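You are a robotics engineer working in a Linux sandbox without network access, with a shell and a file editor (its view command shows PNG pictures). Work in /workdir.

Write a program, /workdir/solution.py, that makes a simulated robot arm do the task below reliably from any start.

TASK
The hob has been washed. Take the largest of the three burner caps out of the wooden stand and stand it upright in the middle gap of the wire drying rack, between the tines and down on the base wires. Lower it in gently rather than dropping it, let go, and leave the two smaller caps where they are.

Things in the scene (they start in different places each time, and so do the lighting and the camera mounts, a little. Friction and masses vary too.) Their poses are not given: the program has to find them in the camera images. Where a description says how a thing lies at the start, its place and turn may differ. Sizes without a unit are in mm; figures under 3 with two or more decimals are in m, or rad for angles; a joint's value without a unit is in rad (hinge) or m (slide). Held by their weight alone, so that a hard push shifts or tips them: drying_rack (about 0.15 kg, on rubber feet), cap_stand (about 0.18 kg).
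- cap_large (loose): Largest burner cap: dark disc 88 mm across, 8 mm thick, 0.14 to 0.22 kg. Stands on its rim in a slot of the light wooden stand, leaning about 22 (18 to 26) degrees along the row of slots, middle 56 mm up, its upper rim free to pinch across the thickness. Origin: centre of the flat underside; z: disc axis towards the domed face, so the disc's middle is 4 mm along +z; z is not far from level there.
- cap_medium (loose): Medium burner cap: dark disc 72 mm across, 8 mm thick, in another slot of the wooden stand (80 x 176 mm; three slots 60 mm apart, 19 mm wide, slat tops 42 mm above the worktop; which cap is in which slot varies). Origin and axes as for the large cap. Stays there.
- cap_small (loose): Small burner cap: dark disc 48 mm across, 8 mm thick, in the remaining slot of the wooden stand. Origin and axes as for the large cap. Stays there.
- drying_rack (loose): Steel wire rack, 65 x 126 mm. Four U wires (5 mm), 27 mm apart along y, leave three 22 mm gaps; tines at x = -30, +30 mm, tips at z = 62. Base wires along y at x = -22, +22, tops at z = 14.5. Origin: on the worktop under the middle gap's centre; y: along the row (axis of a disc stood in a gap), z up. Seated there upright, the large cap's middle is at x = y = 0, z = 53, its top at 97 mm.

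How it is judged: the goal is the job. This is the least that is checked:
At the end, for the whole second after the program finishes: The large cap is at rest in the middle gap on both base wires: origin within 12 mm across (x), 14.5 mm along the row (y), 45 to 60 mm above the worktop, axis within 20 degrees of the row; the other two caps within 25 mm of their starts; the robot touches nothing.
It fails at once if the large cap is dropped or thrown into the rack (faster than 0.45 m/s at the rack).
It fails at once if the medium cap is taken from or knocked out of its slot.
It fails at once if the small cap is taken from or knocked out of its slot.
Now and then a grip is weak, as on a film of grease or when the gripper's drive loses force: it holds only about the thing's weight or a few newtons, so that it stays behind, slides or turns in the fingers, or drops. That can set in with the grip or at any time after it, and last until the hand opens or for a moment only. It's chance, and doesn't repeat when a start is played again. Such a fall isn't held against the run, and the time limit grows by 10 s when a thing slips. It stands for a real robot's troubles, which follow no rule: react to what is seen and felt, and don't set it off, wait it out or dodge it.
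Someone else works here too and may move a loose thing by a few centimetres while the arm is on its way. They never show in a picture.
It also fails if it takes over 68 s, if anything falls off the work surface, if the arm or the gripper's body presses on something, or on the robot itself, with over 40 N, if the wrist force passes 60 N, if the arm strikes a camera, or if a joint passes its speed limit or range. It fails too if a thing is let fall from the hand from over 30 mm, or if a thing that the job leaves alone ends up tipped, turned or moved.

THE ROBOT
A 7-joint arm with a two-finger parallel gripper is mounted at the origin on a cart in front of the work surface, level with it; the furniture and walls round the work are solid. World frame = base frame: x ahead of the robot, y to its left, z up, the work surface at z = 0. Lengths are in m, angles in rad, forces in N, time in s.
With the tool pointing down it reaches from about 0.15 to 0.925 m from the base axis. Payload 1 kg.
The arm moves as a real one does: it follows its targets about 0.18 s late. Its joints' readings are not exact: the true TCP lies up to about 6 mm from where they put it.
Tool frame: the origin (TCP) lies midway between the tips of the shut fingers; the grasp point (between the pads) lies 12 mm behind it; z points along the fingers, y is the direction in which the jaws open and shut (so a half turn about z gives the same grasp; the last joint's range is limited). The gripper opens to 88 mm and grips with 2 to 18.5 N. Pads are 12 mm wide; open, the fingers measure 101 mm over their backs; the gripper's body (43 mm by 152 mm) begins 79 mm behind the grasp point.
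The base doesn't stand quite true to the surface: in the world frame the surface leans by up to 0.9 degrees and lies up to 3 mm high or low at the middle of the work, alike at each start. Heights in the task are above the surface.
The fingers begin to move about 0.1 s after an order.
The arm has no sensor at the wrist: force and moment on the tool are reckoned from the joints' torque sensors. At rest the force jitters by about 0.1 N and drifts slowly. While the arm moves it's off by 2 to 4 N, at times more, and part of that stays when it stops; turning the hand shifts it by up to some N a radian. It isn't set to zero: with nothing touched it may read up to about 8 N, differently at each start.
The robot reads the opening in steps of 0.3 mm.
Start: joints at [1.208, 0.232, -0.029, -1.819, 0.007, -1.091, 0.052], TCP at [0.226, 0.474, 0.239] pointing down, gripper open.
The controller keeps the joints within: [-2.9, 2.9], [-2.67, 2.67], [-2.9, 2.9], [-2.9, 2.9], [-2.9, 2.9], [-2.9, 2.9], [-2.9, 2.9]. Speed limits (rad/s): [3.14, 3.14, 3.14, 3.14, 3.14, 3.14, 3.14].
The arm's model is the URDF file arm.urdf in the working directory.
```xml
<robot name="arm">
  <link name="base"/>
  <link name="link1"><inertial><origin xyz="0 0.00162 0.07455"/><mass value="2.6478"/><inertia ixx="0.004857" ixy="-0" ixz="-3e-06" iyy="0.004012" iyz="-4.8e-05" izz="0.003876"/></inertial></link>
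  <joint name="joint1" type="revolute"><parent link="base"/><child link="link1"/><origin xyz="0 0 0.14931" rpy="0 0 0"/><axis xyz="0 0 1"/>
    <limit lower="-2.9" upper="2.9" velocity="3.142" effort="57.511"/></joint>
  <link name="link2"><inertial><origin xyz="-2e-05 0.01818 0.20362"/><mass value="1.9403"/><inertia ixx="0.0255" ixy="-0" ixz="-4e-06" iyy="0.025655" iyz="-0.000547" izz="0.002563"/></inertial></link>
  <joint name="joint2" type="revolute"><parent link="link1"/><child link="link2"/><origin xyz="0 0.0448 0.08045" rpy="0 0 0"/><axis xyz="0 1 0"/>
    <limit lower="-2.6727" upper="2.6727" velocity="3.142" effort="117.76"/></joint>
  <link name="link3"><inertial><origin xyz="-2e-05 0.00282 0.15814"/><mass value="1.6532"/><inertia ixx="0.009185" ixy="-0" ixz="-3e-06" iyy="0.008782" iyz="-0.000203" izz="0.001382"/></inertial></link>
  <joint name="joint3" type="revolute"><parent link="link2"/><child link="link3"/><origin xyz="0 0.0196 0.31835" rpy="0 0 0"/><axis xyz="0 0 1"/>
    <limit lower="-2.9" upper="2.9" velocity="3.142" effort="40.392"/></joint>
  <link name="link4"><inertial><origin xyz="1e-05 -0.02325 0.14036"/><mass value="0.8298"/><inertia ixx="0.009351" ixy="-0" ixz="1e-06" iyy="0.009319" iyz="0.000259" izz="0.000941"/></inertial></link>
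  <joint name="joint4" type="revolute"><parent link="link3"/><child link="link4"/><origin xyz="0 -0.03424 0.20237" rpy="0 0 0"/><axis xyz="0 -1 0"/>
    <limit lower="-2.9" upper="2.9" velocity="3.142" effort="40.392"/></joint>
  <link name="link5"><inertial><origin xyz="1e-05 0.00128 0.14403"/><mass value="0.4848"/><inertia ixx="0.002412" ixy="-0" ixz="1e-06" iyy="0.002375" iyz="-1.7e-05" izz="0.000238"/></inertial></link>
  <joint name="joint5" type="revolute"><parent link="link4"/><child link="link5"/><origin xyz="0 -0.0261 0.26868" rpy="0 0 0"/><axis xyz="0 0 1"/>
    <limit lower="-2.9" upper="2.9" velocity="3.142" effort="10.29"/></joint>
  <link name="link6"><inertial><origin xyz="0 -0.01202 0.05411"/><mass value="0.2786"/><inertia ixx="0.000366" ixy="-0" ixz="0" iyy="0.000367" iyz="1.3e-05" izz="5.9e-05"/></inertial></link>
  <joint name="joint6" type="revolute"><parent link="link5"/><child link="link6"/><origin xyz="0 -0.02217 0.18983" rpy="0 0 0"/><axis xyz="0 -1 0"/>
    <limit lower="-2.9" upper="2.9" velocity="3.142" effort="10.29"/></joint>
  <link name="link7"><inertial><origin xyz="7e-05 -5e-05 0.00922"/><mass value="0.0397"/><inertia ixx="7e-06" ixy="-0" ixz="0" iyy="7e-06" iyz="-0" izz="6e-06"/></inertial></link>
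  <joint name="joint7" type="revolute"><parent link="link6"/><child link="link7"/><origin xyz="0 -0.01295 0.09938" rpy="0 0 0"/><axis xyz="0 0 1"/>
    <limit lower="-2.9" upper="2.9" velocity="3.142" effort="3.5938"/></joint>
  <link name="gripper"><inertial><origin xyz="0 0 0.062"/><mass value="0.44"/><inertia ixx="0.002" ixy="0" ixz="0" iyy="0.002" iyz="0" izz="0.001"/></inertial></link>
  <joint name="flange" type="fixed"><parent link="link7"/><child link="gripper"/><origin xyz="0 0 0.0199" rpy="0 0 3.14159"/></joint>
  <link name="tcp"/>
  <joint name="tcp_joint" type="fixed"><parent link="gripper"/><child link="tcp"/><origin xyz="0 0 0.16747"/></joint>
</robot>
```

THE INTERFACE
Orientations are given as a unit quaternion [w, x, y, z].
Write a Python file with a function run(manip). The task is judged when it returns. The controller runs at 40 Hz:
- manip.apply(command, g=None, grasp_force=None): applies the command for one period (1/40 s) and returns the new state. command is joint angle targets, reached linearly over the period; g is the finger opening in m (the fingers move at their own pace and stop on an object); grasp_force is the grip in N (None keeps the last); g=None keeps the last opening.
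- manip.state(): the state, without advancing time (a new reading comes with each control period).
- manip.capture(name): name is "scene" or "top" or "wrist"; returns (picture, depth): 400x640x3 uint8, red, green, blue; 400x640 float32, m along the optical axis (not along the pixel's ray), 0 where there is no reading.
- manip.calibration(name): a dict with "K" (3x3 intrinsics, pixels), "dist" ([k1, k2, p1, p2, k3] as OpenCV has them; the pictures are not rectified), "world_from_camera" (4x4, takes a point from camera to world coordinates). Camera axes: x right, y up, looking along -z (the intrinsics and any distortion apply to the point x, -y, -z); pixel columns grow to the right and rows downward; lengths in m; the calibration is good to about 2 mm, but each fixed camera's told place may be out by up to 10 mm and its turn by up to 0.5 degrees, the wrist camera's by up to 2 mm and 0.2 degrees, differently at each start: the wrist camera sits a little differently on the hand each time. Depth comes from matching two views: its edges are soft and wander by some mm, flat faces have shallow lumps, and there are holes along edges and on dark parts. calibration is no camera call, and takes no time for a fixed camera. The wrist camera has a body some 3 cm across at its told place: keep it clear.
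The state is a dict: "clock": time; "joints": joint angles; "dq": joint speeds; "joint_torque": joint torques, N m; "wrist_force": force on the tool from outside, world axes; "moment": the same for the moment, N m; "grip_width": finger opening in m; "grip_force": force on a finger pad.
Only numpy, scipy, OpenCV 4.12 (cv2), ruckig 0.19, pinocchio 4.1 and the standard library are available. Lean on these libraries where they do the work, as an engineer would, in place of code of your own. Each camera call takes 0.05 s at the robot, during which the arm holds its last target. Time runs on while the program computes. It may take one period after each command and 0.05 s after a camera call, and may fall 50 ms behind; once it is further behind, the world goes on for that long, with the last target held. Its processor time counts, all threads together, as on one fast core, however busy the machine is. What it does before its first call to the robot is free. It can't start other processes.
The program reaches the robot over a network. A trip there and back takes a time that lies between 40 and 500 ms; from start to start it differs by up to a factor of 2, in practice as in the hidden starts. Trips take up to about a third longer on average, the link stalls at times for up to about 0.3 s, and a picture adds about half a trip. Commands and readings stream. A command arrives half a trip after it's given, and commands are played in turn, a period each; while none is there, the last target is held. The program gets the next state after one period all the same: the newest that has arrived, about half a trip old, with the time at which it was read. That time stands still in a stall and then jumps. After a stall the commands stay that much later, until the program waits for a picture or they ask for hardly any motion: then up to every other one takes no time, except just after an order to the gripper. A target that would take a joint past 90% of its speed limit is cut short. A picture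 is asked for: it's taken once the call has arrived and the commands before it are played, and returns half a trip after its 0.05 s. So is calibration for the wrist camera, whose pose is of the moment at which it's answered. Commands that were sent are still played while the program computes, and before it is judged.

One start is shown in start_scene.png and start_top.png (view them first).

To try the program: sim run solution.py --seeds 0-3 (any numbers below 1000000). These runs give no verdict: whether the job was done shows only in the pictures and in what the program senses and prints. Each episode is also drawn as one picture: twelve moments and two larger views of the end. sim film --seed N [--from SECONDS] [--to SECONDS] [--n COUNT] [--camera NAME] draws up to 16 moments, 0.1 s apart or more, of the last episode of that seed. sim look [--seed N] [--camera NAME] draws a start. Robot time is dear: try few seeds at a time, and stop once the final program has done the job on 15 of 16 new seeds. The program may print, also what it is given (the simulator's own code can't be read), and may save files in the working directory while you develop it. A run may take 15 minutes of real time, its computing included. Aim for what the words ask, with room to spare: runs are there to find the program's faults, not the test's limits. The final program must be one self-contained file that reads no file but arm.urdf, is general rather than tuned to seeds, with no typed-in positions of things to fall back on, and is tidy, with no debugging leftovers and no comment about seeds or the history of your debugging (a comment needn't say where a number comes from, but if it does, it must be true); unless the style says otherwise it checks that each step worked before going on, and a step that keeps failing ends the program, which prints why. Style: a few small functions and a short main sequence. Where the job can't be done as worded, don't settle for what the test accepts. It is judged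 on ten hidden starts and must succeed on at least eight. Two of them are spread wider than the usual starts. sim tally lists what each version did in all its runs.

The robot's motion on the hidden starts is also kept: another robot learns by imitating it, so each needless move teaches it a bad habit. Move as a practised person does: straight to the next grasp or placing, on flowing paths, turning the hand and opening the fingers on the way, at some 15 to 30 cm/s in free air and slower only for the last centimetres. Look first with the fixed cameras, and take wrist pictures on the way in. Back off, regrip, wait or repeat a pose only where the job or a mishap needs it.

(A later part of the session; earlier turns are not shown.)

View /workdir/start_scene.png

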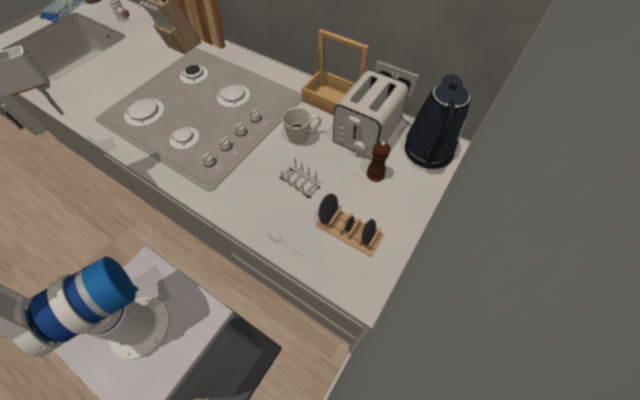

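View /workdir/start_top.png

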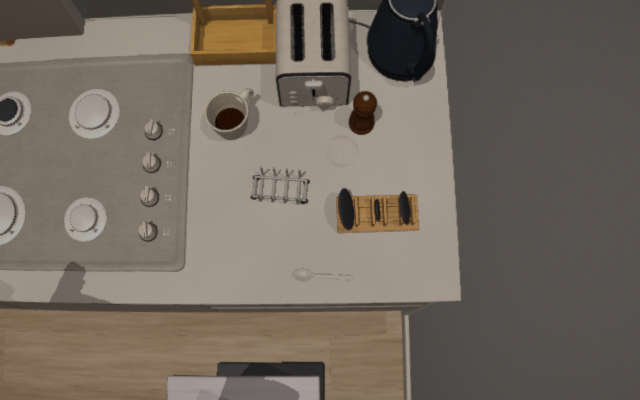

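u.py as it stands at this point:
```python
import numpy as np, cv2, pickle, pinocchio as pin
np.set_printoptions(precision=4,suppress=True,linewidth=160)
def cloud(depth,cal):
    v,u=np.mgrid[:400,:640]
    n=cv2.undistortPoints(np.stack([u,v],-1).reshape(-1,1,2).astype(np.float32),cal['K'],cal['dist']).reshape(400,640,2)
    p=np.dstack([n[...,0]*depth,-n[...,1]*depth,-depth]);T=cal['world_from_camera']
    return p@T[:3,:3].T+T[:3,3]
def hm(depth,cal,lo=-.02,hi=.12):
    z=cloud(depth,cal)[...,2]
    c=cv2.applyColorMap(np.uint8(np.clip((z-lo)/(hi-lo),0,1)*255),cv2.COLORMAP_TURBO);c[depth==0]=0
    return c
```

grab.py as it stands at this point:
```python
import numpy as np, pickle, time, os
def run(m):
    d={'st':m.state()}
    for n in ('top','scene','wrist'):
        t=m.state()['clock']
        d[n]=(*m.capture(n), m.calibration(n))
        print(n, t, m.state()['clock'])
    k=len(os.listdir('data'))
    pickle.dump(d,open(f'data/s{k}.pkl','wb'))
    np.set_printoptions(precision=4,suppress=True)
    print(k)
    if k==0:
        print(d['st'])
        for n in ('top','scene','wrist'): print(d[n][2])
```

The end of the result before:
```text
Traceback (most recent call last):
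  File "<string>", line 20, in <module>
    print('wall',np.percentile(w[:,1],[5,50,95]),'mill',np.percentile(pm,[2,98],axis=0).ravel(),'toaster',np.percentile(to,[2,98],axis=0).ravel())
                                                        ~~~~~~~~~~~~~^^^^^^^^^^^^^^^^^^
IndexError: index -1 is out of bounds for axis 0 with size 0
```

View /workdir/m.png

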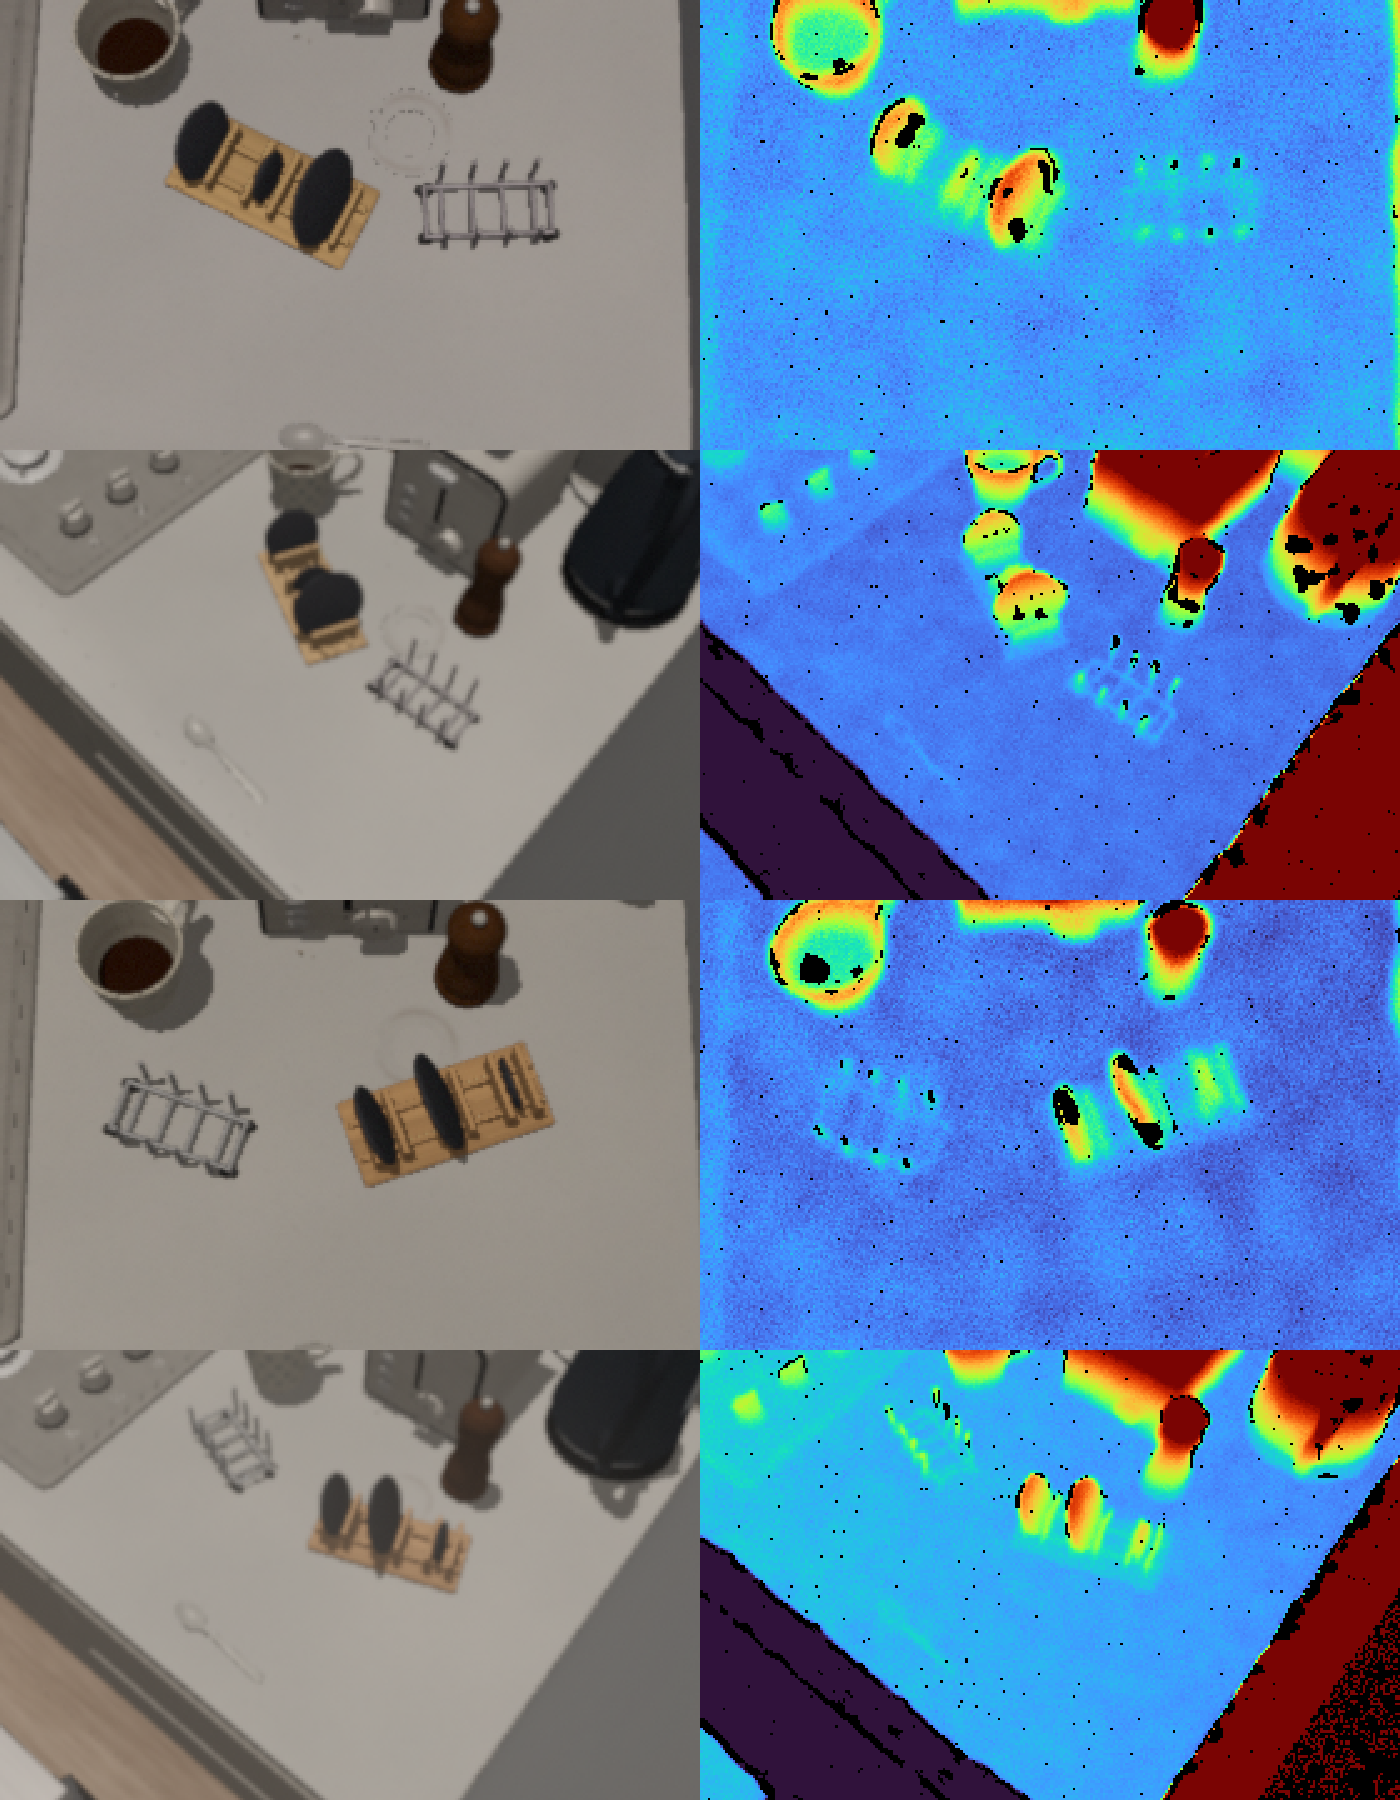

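```bash
cd /workdir; python3 -c "
from u import *
out=[]
for k in range(6):
  d=pickle.load(open(f'data/s{k}.pkl','rb'))
  im,de,cal=d['top']
  X,Y=np.meshgrid(.8-np.arange(600)*.001,.1-np.arange(600)*.001,indexing='ij')
  P=np.dstack([X,Y,0*X+.01]).reshape(-1,3);T=cal['world_from_camera']
  p=((P-T[:3,3])@T[:3,:3])*[1,-1,-1]
  uv=cv2.projectPoints(p,np.zeros(3),np.zeros(3),cal['K'],cal['dist'])[0].reshape(*X.shape,2).astype('f4')
  o=cv2.remap(im[...,::-1].copy(),uv,None,cv2.INTER_CUBIC)
  for i in range(0,600,100):
    cv2.putText(o,f'{.8-i/1000:.1f}',(0,i+5),0,.4,(0,0,255));cv2.putText(o,f'{.1-i/1000:.1f}',(i-10,595),0,.4,(0,0,255))
    for j in range(0,600,100): cv2.circle(o,(i,j),1,(0,0,255),-1)
  out.append(o)
  C=cloud(de,cal);ok=de>0
  w=C[ok&(C[...,2]>.2)&(C[...,1]<-.38)&(C[...,0]<.55)&(C[...,0]>.3)]
  pm=C[ok&(C[...,2]>.09)&(C[...,1]<-.22)&(C[...,1]>-.35)&(C[...,0]<.7)&(C[...,0]>.58)]
  to=C[ok&(C[...,2]>.12)&(C[...,1]<-.1)&(C[...,1]>-.2)&(C[...,0]<.8)&(C[...,0]>.5)]
  print('wall',np.percentile(w[:,1],[5,50,95]),'mill',np.percentile(pm,[2,98],axis=0).ravel(),'toaster',np.percentile(to,[2,98],axis=0).ravel())
cv2.imwrite('m.png',np.vstack([np.hstack(out[:3]),np.hstack(out[3:])]))
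"
```

View /workdir/m.png

```text
wall [-0.4752 -0.4729 -0.4703] mill [ 0.677  -0.2874  0.092   0.6993 -0.2495  0.1519] toaster [ 0.7249 -0.1969  0.1251  0.7969 -0.1017  0.1787]
wall [-0.4719 -0.4686 -0.4645] mill [ 0.687  -0.2772  0.0923  0.6996 -0.2401  0.1475] toaster [ 0.7337 -0.1975  0.1249  0.7961 -0.1018  0.184 ]
wall [-0.4642 -0.4608 -0.4563] mill [ 0.6716 -0.2703  0.0933  0.6991 -0.2272  0.1405] toaster [ 0.7227 -0.1988  0.1245  0.7972 -0.1027  0.1713]
wall [-0.4732 -0.4705 -0.4662] mill [ 0.6858 -0.2807  0.0917  0.6996 -0.2488  0.1408] toaster [ 0.7322 -0.1969  0.1237  0.7968 -0.1019  0.1735]
wall [-0.4689 -0.466  -0.4624] mill [ 0.6672 -0.2797  0.0929  0.6977 -0.2418  0.1394] toaster [ 0.7176 -0.1981  0.1251  0.7969 -0.1016  0.1685]
wall [-0.4724 -0.4696 -0.466 ] mill [ 0.6764 -0.2823  0.092   0.6991 -0.2431  0.1402] toaster [ 0.7259 -0.1971  0.1245  0.7969 -0.1018  0.167 ]
```

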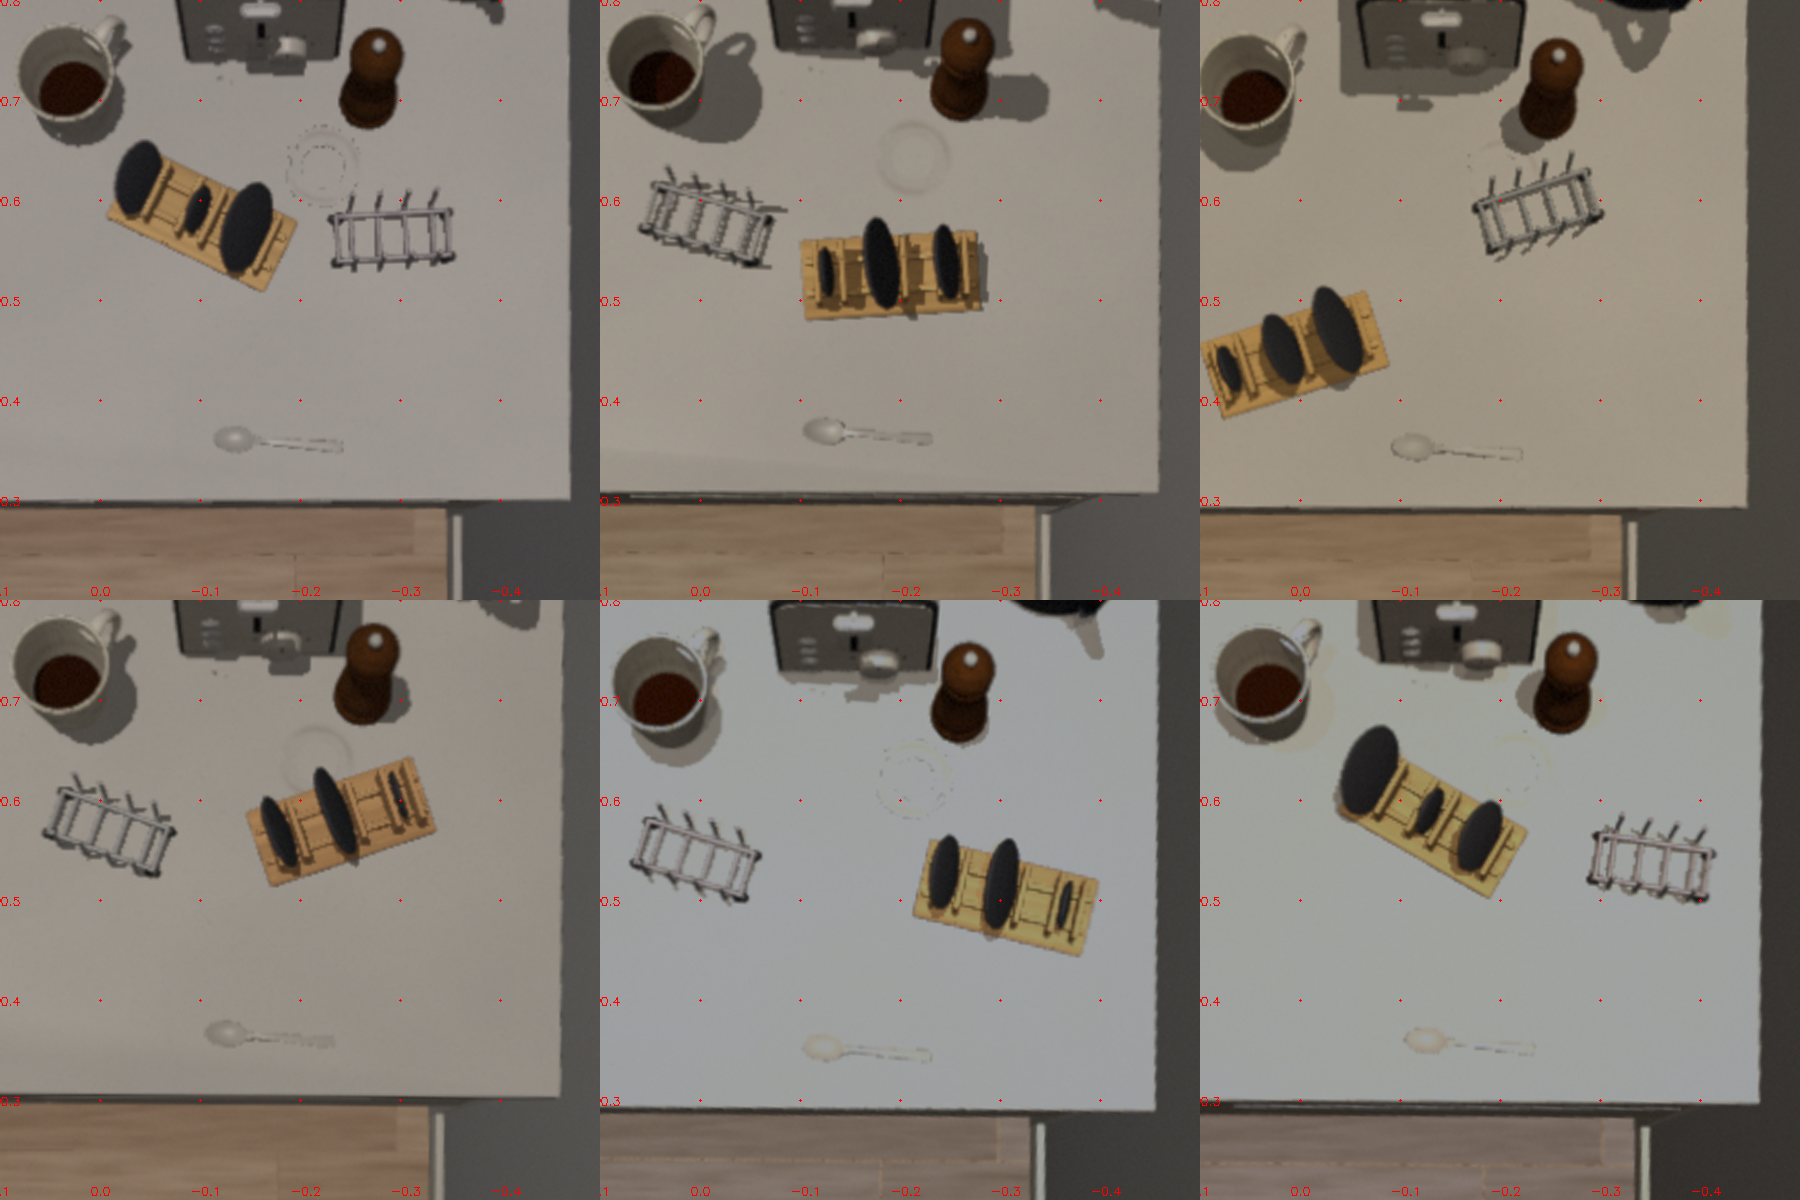

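```bash
cd /workdir; cat > grab2.py <<'E'
import numpy as np, pickle, os, pinocchio as pin
from scipy.spatial.transform import Rotation as Rot
M=pin.buildModelFromUrdf('arm.urdf');D=M.createData();F=M.getFrameId('tcp')
def fk(q):
    pin.framesForwardKinematics(M,D,q);return D.oMf[F].copy()
def ik(T,q):
    for _ in range(4):
        e=pin.log6(fk(q).actInv(T)).vector
        J=pin.computeFrameJacobian(M,D,q,F)
        q=q+J.T@np.linalg.solve(J@J.T+1e-5*np.eye(6),e)
    return q
def pose(p,yaw,lean):
    return pin.SE3(Rot.from_euler('ZX',[yaw,np.pi-lean]).as_matrix(),np.array(p,float))
def run(m):
    np.set_printoptions(precision=4,suppress=True,linewidth=200)
    q=np.array(m.state()['joints']);log=[];pics=[]
    def go(T,t,g=None,f=None):
        nonlocal q
        A=fk(q);n=int(t*40)
        for i in range(1,n+1):
            s=i/n;s=s**3*(10-15*s+6*s*s)
            X=pin.SE3(A.rotation@pin.exp3(s*pin.log3(A.rotation.T@T.rotation)),A.translation+s*(T.translation-A.translation))
            q=ik(X,q);log.append((q,m.apply(q,g,f)))
        for i in range(12): log.append((q,m.apply(q,g,f)))
    def pic():
        a=m.capture('wrist');s=m.state();c=m.calibration('wrist');pics.append((*a,c,s))
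        print(s['clock'],fk(q).translation,fk(s['joints']).translation-fk(q).translation,q)
    top=(*m.capture('top'),m.calibration('top'));sc=(*m.capture('scene'),m.calibration('scene'))
    T=top[2]['world_from_camera']
    k=int(abs(T[0,3]-.233)>.0003 or abs(T[1,3]+.1749)>.001)
    cap,cy,rack,ry=[([.56,-.15,.056],-.45,[.56,-.29,0],.02),([.53,-.185,.056],.05,[.575,-.005,0],-.28)][k]
    G=pose(cap,cy,.384)
    go(G*pin.SE3(np.eye(3),np.array([0,0,-.14])),3.2,.035);pic()
    go(G*pin.SE3(np.eye(3),np.array([0,0,-.09])),.6);pic()
    go(pose(np.array(cap)+[0,0,.11],cy,0),1);pic()
    go(pose(np.array(rack)+[0,0,.18],ry,0),1.3);pic()
    go(pose(np.array(rack)+[0,0,.10],ry,0),.8,0.);pic()
    go(pose(np.array(rack)+[0,.06,.13],ry,.6),1,.088);pic()
    pickle.dump((top,sc,pics,log),open(f'data/w{k}.pkl','wb'))
E
sim run grab2.py --seeds 2-3; python3 -c "
from u import *
for k in (0,1):
  top,sc,pics,log=pickle.load(open(f'data/w{k}.pkl','rb'))
  t=[np.hstack([p[0][...,::-1],hm(p[1],p[2])]) for p in pics]
  cv2.imwrite(f'm{k}.png',np.vstack(t[:3]));cv2.imwrite(f'n{k}.png',np.vstack(t[3:]))
"
```

View /workdir/m0.png

View /workdir/n1.png

```text
seed 2: ran (13.17 s)
  peaks (forces smoothed over 0.04 s; joint_speed as a share of its limit): {'wrist_N': 0.34, 'joint_speed': 0.28}; upsets: ['drying_rack was moved 19 mm at 4.8 s']
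  printed:
    4.1083 [ 0.5274 -0.1326  0.1858] [-0.      0.0002  0.    ] [ 0.4687  0.4433 -0.5856 -1.862  -0.1869 -0.8657  0.0032]
    5.3083 [ 0.5283 -0.1513  0.1394] [0.0002 0.0001 0.0004] [ 0.412   0.5106 -0.5667 -1.8985 -0.168  -0.7543 -0.0176]
    6.875 [ 0.53  -0.185  0.166] [-0.0001  0.0005 -0.0004] [-0.0122  0.4342 -0.3498 -1.765   0.1753 -0.9729 -0.4811]
    8.7583 [ 0.575 -0.005  0.18 ] [-0.0001 -0.0004  0.0001] [ 0.3319  0.4496 -0.3812 -1.7133  0.1914 -1.0155  0.1637]
    10.1417 [ 0.575 -0.005  0.1  ] [ 0.0002 -0.      0.0006] [ 0.3053  0.5429 -0.3502 -1.7811  0.2363 -0.8588  0.1261]
    11.7333 [0.575 0.055 0.13 ] [-0.0002 -0.0008  0.0001] [ 0.7351  0.7659 -0.5592 -1.5937 -0.143  -1.1907  0.6039]
seed 3: ran (13.5 s)
  peaks (forces smoothed over 0.04 s; joint_speed as a share of its limit): {'wrist_N': 0.34, 'joint_speed': 0.38}; upsets: ['drying_rack was moved 25 mm at 3.1 s']
  printed:
    4.1083 [ 0.5828 -0.1028  0.1858] [-0.0001  0.0003  0.0001] [ 0.4242  0.6253 -0.5737 -1.5876 -0.0369 -1.1527  0.3855]
    5.3333 [ 0.5747 -0.1196  0.1394] [0.0002 0.     0.0005] [ 0.396   0.6662 -0.5644 -1.6466 -0.0246 -1.0498  0.3739]
    6.9917 [ 0.56  -0.15   0.166] [ 0.0002  0.0004 -0.0003] [ 0.1127  0.4896 -0.4343 -1.7064  0.2377 -0.998   0.0435]
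    8.9083 [ 0.56 -0.29  0.18] [-0.      0.0006  0.0001] [-0.2023  0.5289 -0.3242 -1.5783  0.1848 -1.0647 -0.5951]
    10.3583 [ 0.56 -0.29  0.1 ] [ 0.0002 -0.0001  0.0005] [-0.2186  0.6136 -0.3017 -1.6446  0.2174 -0.9165 -0.6213]
    11.9833 [ 0.56 -0.23  0.13] [-0.0001 -0.0003 -0.0001] [ 0.4696  0.73   -0.7651 -1.823  -0.1849 -0.6566 -0.0059]
seed 2 drawn, picture: /workdir/pics/film_8_2.png
seed 3 drawn, picture: /workdir/pics/film_8_3.png
2 run
```

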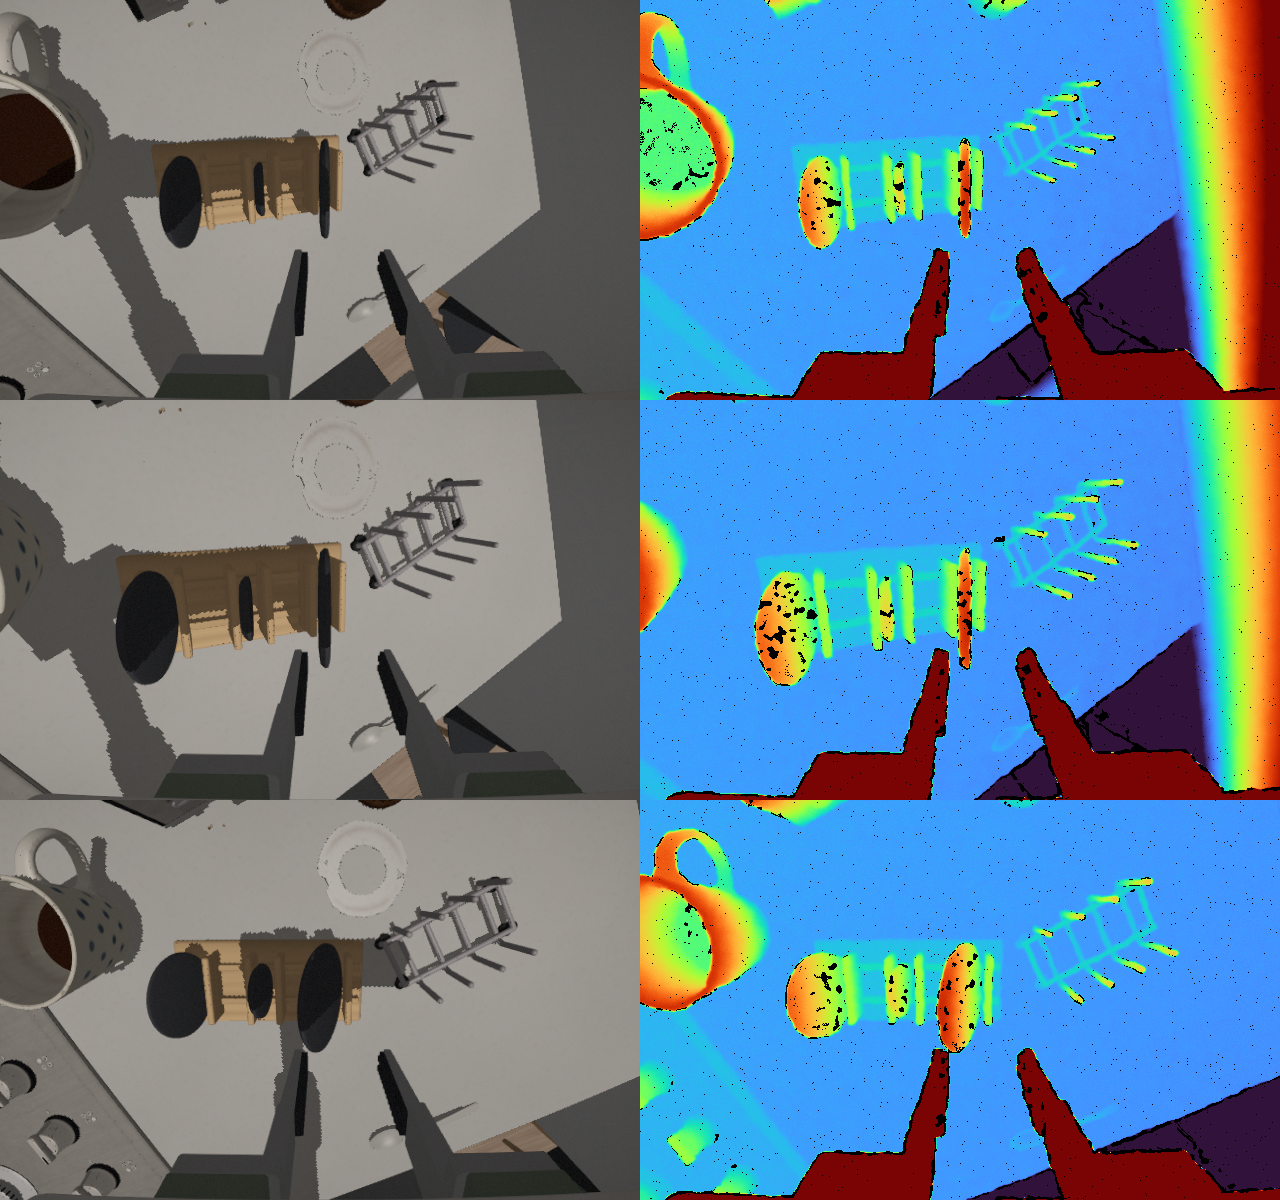

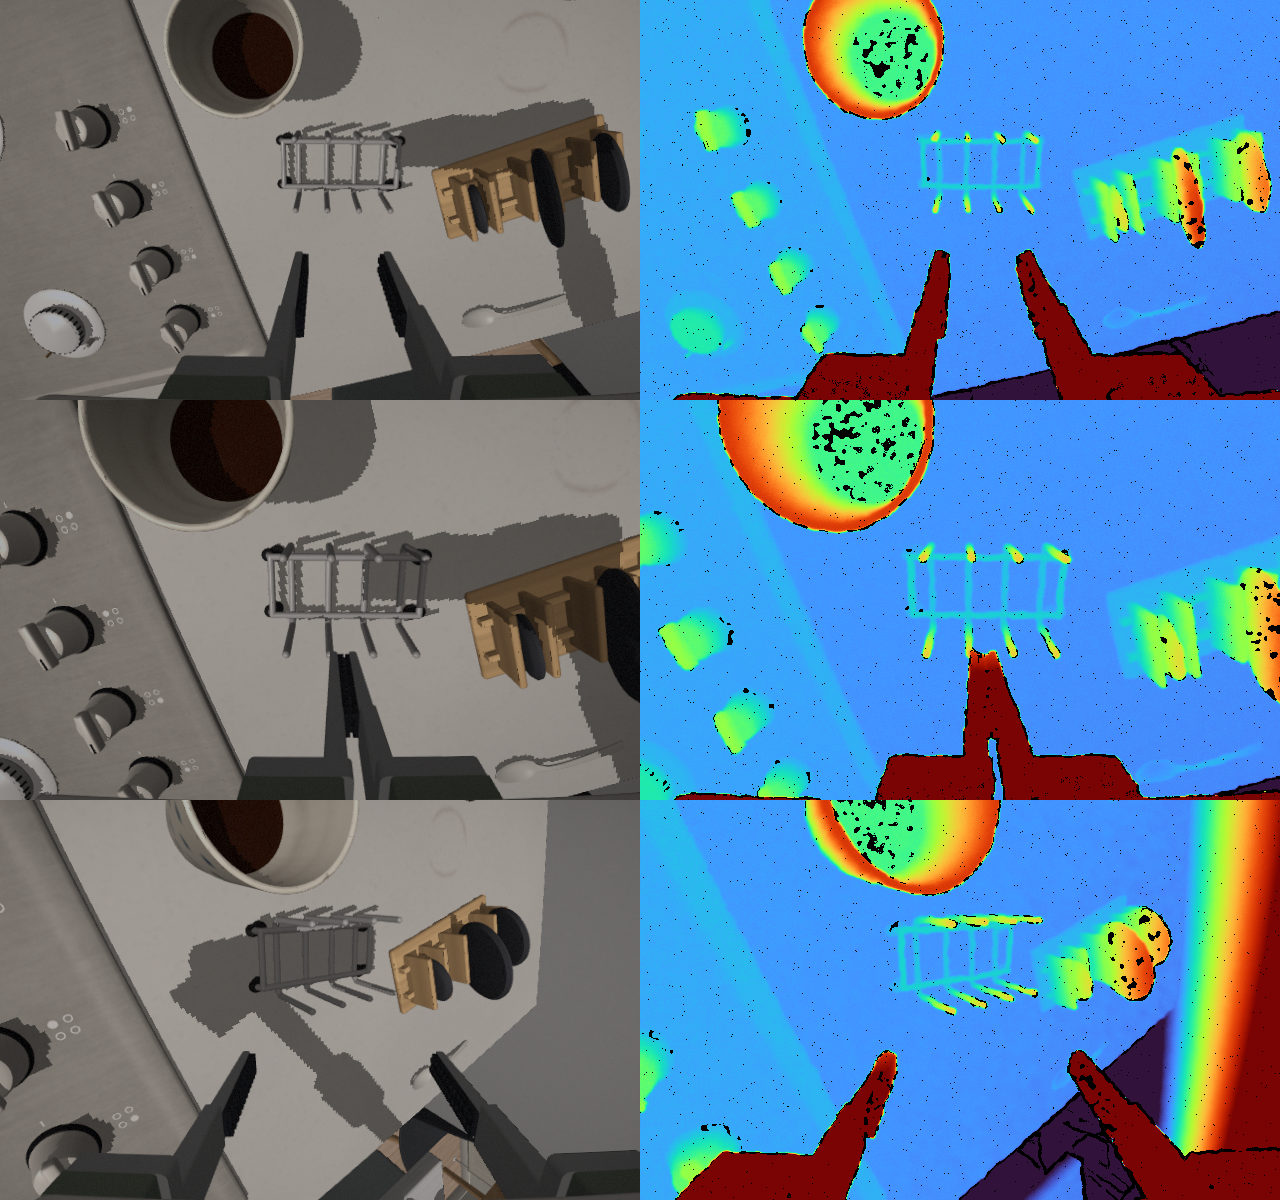

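```bash
cd /workdir; python3 -c "
from u import *
M=pin.buildModelFromUrdf('arm.urdf');D=M.createData();F=M.getFrameId('tcp')
for k in (0,1):
  top,sc,pics,log=pickle.load(open(f'data/w{k}.pkl','rb'))
  for p in pics:
    C=cloud(p[1],p[2])[p[1]>0]; C=C[(abs(C[:,2])<.015)&(C[:,1]<.06)&(C[:,1]>-.42)&(C[:,0]>.33)]
    A=np.c_[C[:,:2]-[.55,-.15],np.ones(len(C))];w=np.ones(len(C),bool)
    for t in (.006,.003,.002,.002):
      c=np.linalg.lstsq(A[w],C[w,2],rcond=None)[0];r=C[:,2]-A@c;w=abs(r)<t
    pin.framesForwardKinematics(M,D,p[3]['joints'])
    print(k,c,r[w].std(),(np.linalg.inv(D.oMf[F].homogeneous)@p[2]['world_from_camera'])[:3,3],p[3]['grip_width'],p[3]['wrist_force'])
  qs=np.array([l[0] for l in log]);t=np.array([l[1]['clock'] for l in log]);print(np.diff(t)[:60]);
  print(np.array([l[1]['wrist_force'] for l in log])[150:330:4].T.round(1))
top,sc,pics,log=pickle.load(open(f'data/w1.pkl','rb'))
a=cv2.resize(pics[4][0][120:290,240:460,::-1],None,fx=4,fy=4,interpolation=cv2.INTER_CUBIC)
b=cv2.resize(pics[5][0][70:240,230:450,::-1],None,fx=4,fy=4,interpolation=cv2.INTER_CUBIC)
top,sc,pics,log=pickle.load(open(f'data/w0.pkl','rb'))
c=cv2.resize(pics[1][0][120:290,200:420,::-1],None,fx=4,fy=4,interpolation=cv2.INTER_CUBIC)
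d=cv2.resize(pics[5][0][70:240,180:400,::-1],None,fx=4,fy=4,interpolation=cv2.INTER_CUBIC)
cv2.imwrite('m.png',cv2.convertScaleAbs(np.vstack([np.hstack([a,b]),np.hstack([c,d])]),alpha=1.6))
"
```

View /workdir/m.png

```text
0 [0.0063 0.0068 0.0077] 0.0007549719406384221 [ 0.079  -0.0098 -0.1483] 0.035125 [-0.617  -0.8247 -0.2047]
0 [0.0064 0.0071 0.0072] 0.0007234400139894459 [ 0.0789 -0.0099 -0.1482] 0.035125 [ 1.2867 -0.744  -0.0042]
0 [0.0065 0.005  0.0084] 0.0007283430111657183 [ 0.0789 -0.0097 -0.1485] 0.035125 [ 1.0086 -0.3196  1.8783]
0 [0.0036 0.0019 0.0077] 0.0007348040062273417 [ 0.0791 -0.0098 -0.1483] 0.035125 [ 1.0691  0.8602 -1.071 ]
0 [0.0039 0.0022 0.0072] 0.000676649059334532 [ 0.0789 -0.0099 -0.1481] 0.000562 [ 1.3503 -0.9441  1.5888]
0 [0.0055 0.0036 0.0079] 0.0007253107582518151 [ 0.0788 -0.0097 -0.1483] 0.087953 [ 1.1264 -0.9116 -1.3451]
[0.0333 0.0334 0.025  0.025  0.025  0.025  0.025  0.025  0.025  0.025  0.0166 0.025  0.0334 0.025  0.025  0.025  0.0166 0.025  0.0334 0.025  0.025  0.025
 0.025  0.025  0.0166 0.0334 0.025  0.0083 0.025  0.025  0.0417 0.0166 0.025  0.0334 0.025  0.025  0.025  0.025  0.025  0.025  0.025  0.0166 0.025  0.025
 0.0167 0.025  0.0417 0.025  0.025  0.025  0.0166 0.0334 0.025  0.025  0.025  0.025  0.025  0.025  0.025  0.025 ]
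[[-0.8 -0.8 -0.3  0.2 -0.1 -0.6  1.3  1.5  1.6  1.7  2.3  2.   1.6  1.8  1.4  2.4  1.5  1.5  1.9  1.6  1.   1.1  1.   0.7  1.4  1.9  0.9  1.9  2.   1.   1.5
   1.7  2.2  0.6  1.8  1.5  1.3  1.2  1.   0.9  1.2  1.8  1.3  1.8  1.4]
 [-0.9 -0.9 -0.6  0.1 -0.1 -0.9 -1.2 -0.9 -0.9 -0.9 -1.  -0.7  0.7  1.3 -0.6 -0.9 -0.7 -0.4  0.5  0.2 -0.4 -0.6 -0.4 -0.6 -1.   0.1  0.1 -0.5 -0.3 -0.9 -1.8
  -0.5 -1.3 -1.  -0.1  0.4  1.   0.9  1.   0.4 -0.3 -0.8 -1.  -0.9 -1.4]
 [ 0.1  0.4  1.   1.2  1.2 -0.2  0.3 -0.1 -0.1  0.3  0.1 -1.1 -1.  -0.5  1.5  0.1  1.1  1.5  1.8  2.1  1.9  1.9  1.8  1.3  1.6  2.3 -0.1 -0.1 -0.4  0.6 -1.2
  -0.6 -0.5 -0.7 -1.8 -1.3 -1.1 -1.  -0.9 -0.8  0.9  0.6  1.7  0.6  0.9]]
1 [0.0072 0.0043 0.0063] 0.0007676695715676822 [ 0.079  -0.0098 -0.1483] 0.035125 [-0.8055 -1.719  -0.796 ]
1 [0.0073 0.0045 0.0059] 0.0007277038141499084 [ 0.0789 -0.0099 -0.1482] 0.035125 [-0.2711 -1.2871 -1.8243]
1 [0.0066 0.0016 0.0065] 0.0007282200985010962 [ 0.079  -0.0098 -0.1485] 0.035125 [-1.7223 -2.2343 -4.6449]
1 [0.006  0.003  0.0061] 0.0007406848339839928 [ 0.079  -0.0099 -0.1483] 0.035125 [-1.4022 -3.3233 -4.1418]
1 [0.0063 0.0037 0.0058] 0.0006870374750208137 [ 0.0789 -0.0099 -0.1482] 0.000562 [-2.501  -1.8776 -3.3947]
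1 [0.0065 0.0054 0.0059] 0.000665581807910697 [ 0.0789 -0.0101 -0.1485] 0.087953 [-2.3906 -2.1984 -3.0614]
[0.0416 0.025  0.025  0.025  0.025  0.0167 0.025  0.025  0.025  0.0333 0.0084 0.025  0.0416 0.0167 0.0333 0.025  0.025  0.025  0.025  0.025  0.025  0.025
 0.025  0.025  0.0167 0.0333 0.0167 0.025  0.025  0.025  0.0333 0.025  0.025  0.0167 0.0333 0.025  0.025  0.025  0.025  0.025  0.025  0.025  0.0167 0.0167
 0.0166 0.05   0.025  0.025  0.025  0.025  0.025  0.025  0.0167 0.025  0.025  0.025  0.0333 0.025  0.025  0.025 ]
[[-0.6 -0.3 -0.5  0.6  0.6 -0.2 -0.2 -0.5 -0.5 -0.5 -0.3 -0.6 -1.4 -1.6 -0.9 -0.  -0.1 -2.  -2.2 -2.5 -1.8 -2.  -2.2 -2.2 -2.4 -3.3 -2.7 -2.5 -2.4 -2.8 -0.8
  -2.6 -3.1 -2.6 -0.6 -1.2 -1.  -1.2 -1.3 -1.3 -1.6 -2.2 -3.4 -2.7 -1.6]
 [-1.4 -0.7 -1.4 -1.3 -1.3 -1.8 -1.2 -1.2 -1.3 -1.2 -1.7 -1.4 -0.  -0.2 -0.6 -2.2 -2.7 -1.8 -2.3 -1.8 -2.2 -2.2 -2.1 -1.8 -2.4 -3.3 -3.3 -3.1 -2.9 -3.4 -1.7
  -2.6 -2.  -2.4 -2.6 -3.  -3.3 -3.3 -3.5 -3.2 -2.9 -2.6 -3.8 -2.1 -1.8]
 [-0.4  0.9 -0.1 -0.5 -0.5 -2.  -2.1 -1.6 -1.6 -1.5 -1.3 -1.6 -2.1 -3.2 -3.2 -4.2 -4.8 -4.6 -4.7 -4.5 -4.6 -4.6 -4.5 -4.4 -4.5 -3.6 -4.6 -4.1 -4.1 -2.5 -3.7
  -3.  -4.1 -4.1 -4.1 -4.  -4.1 -4.1 -4.  -3.7 -2.9 -2.1 -2.2 -1.9 -1.8]]
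```

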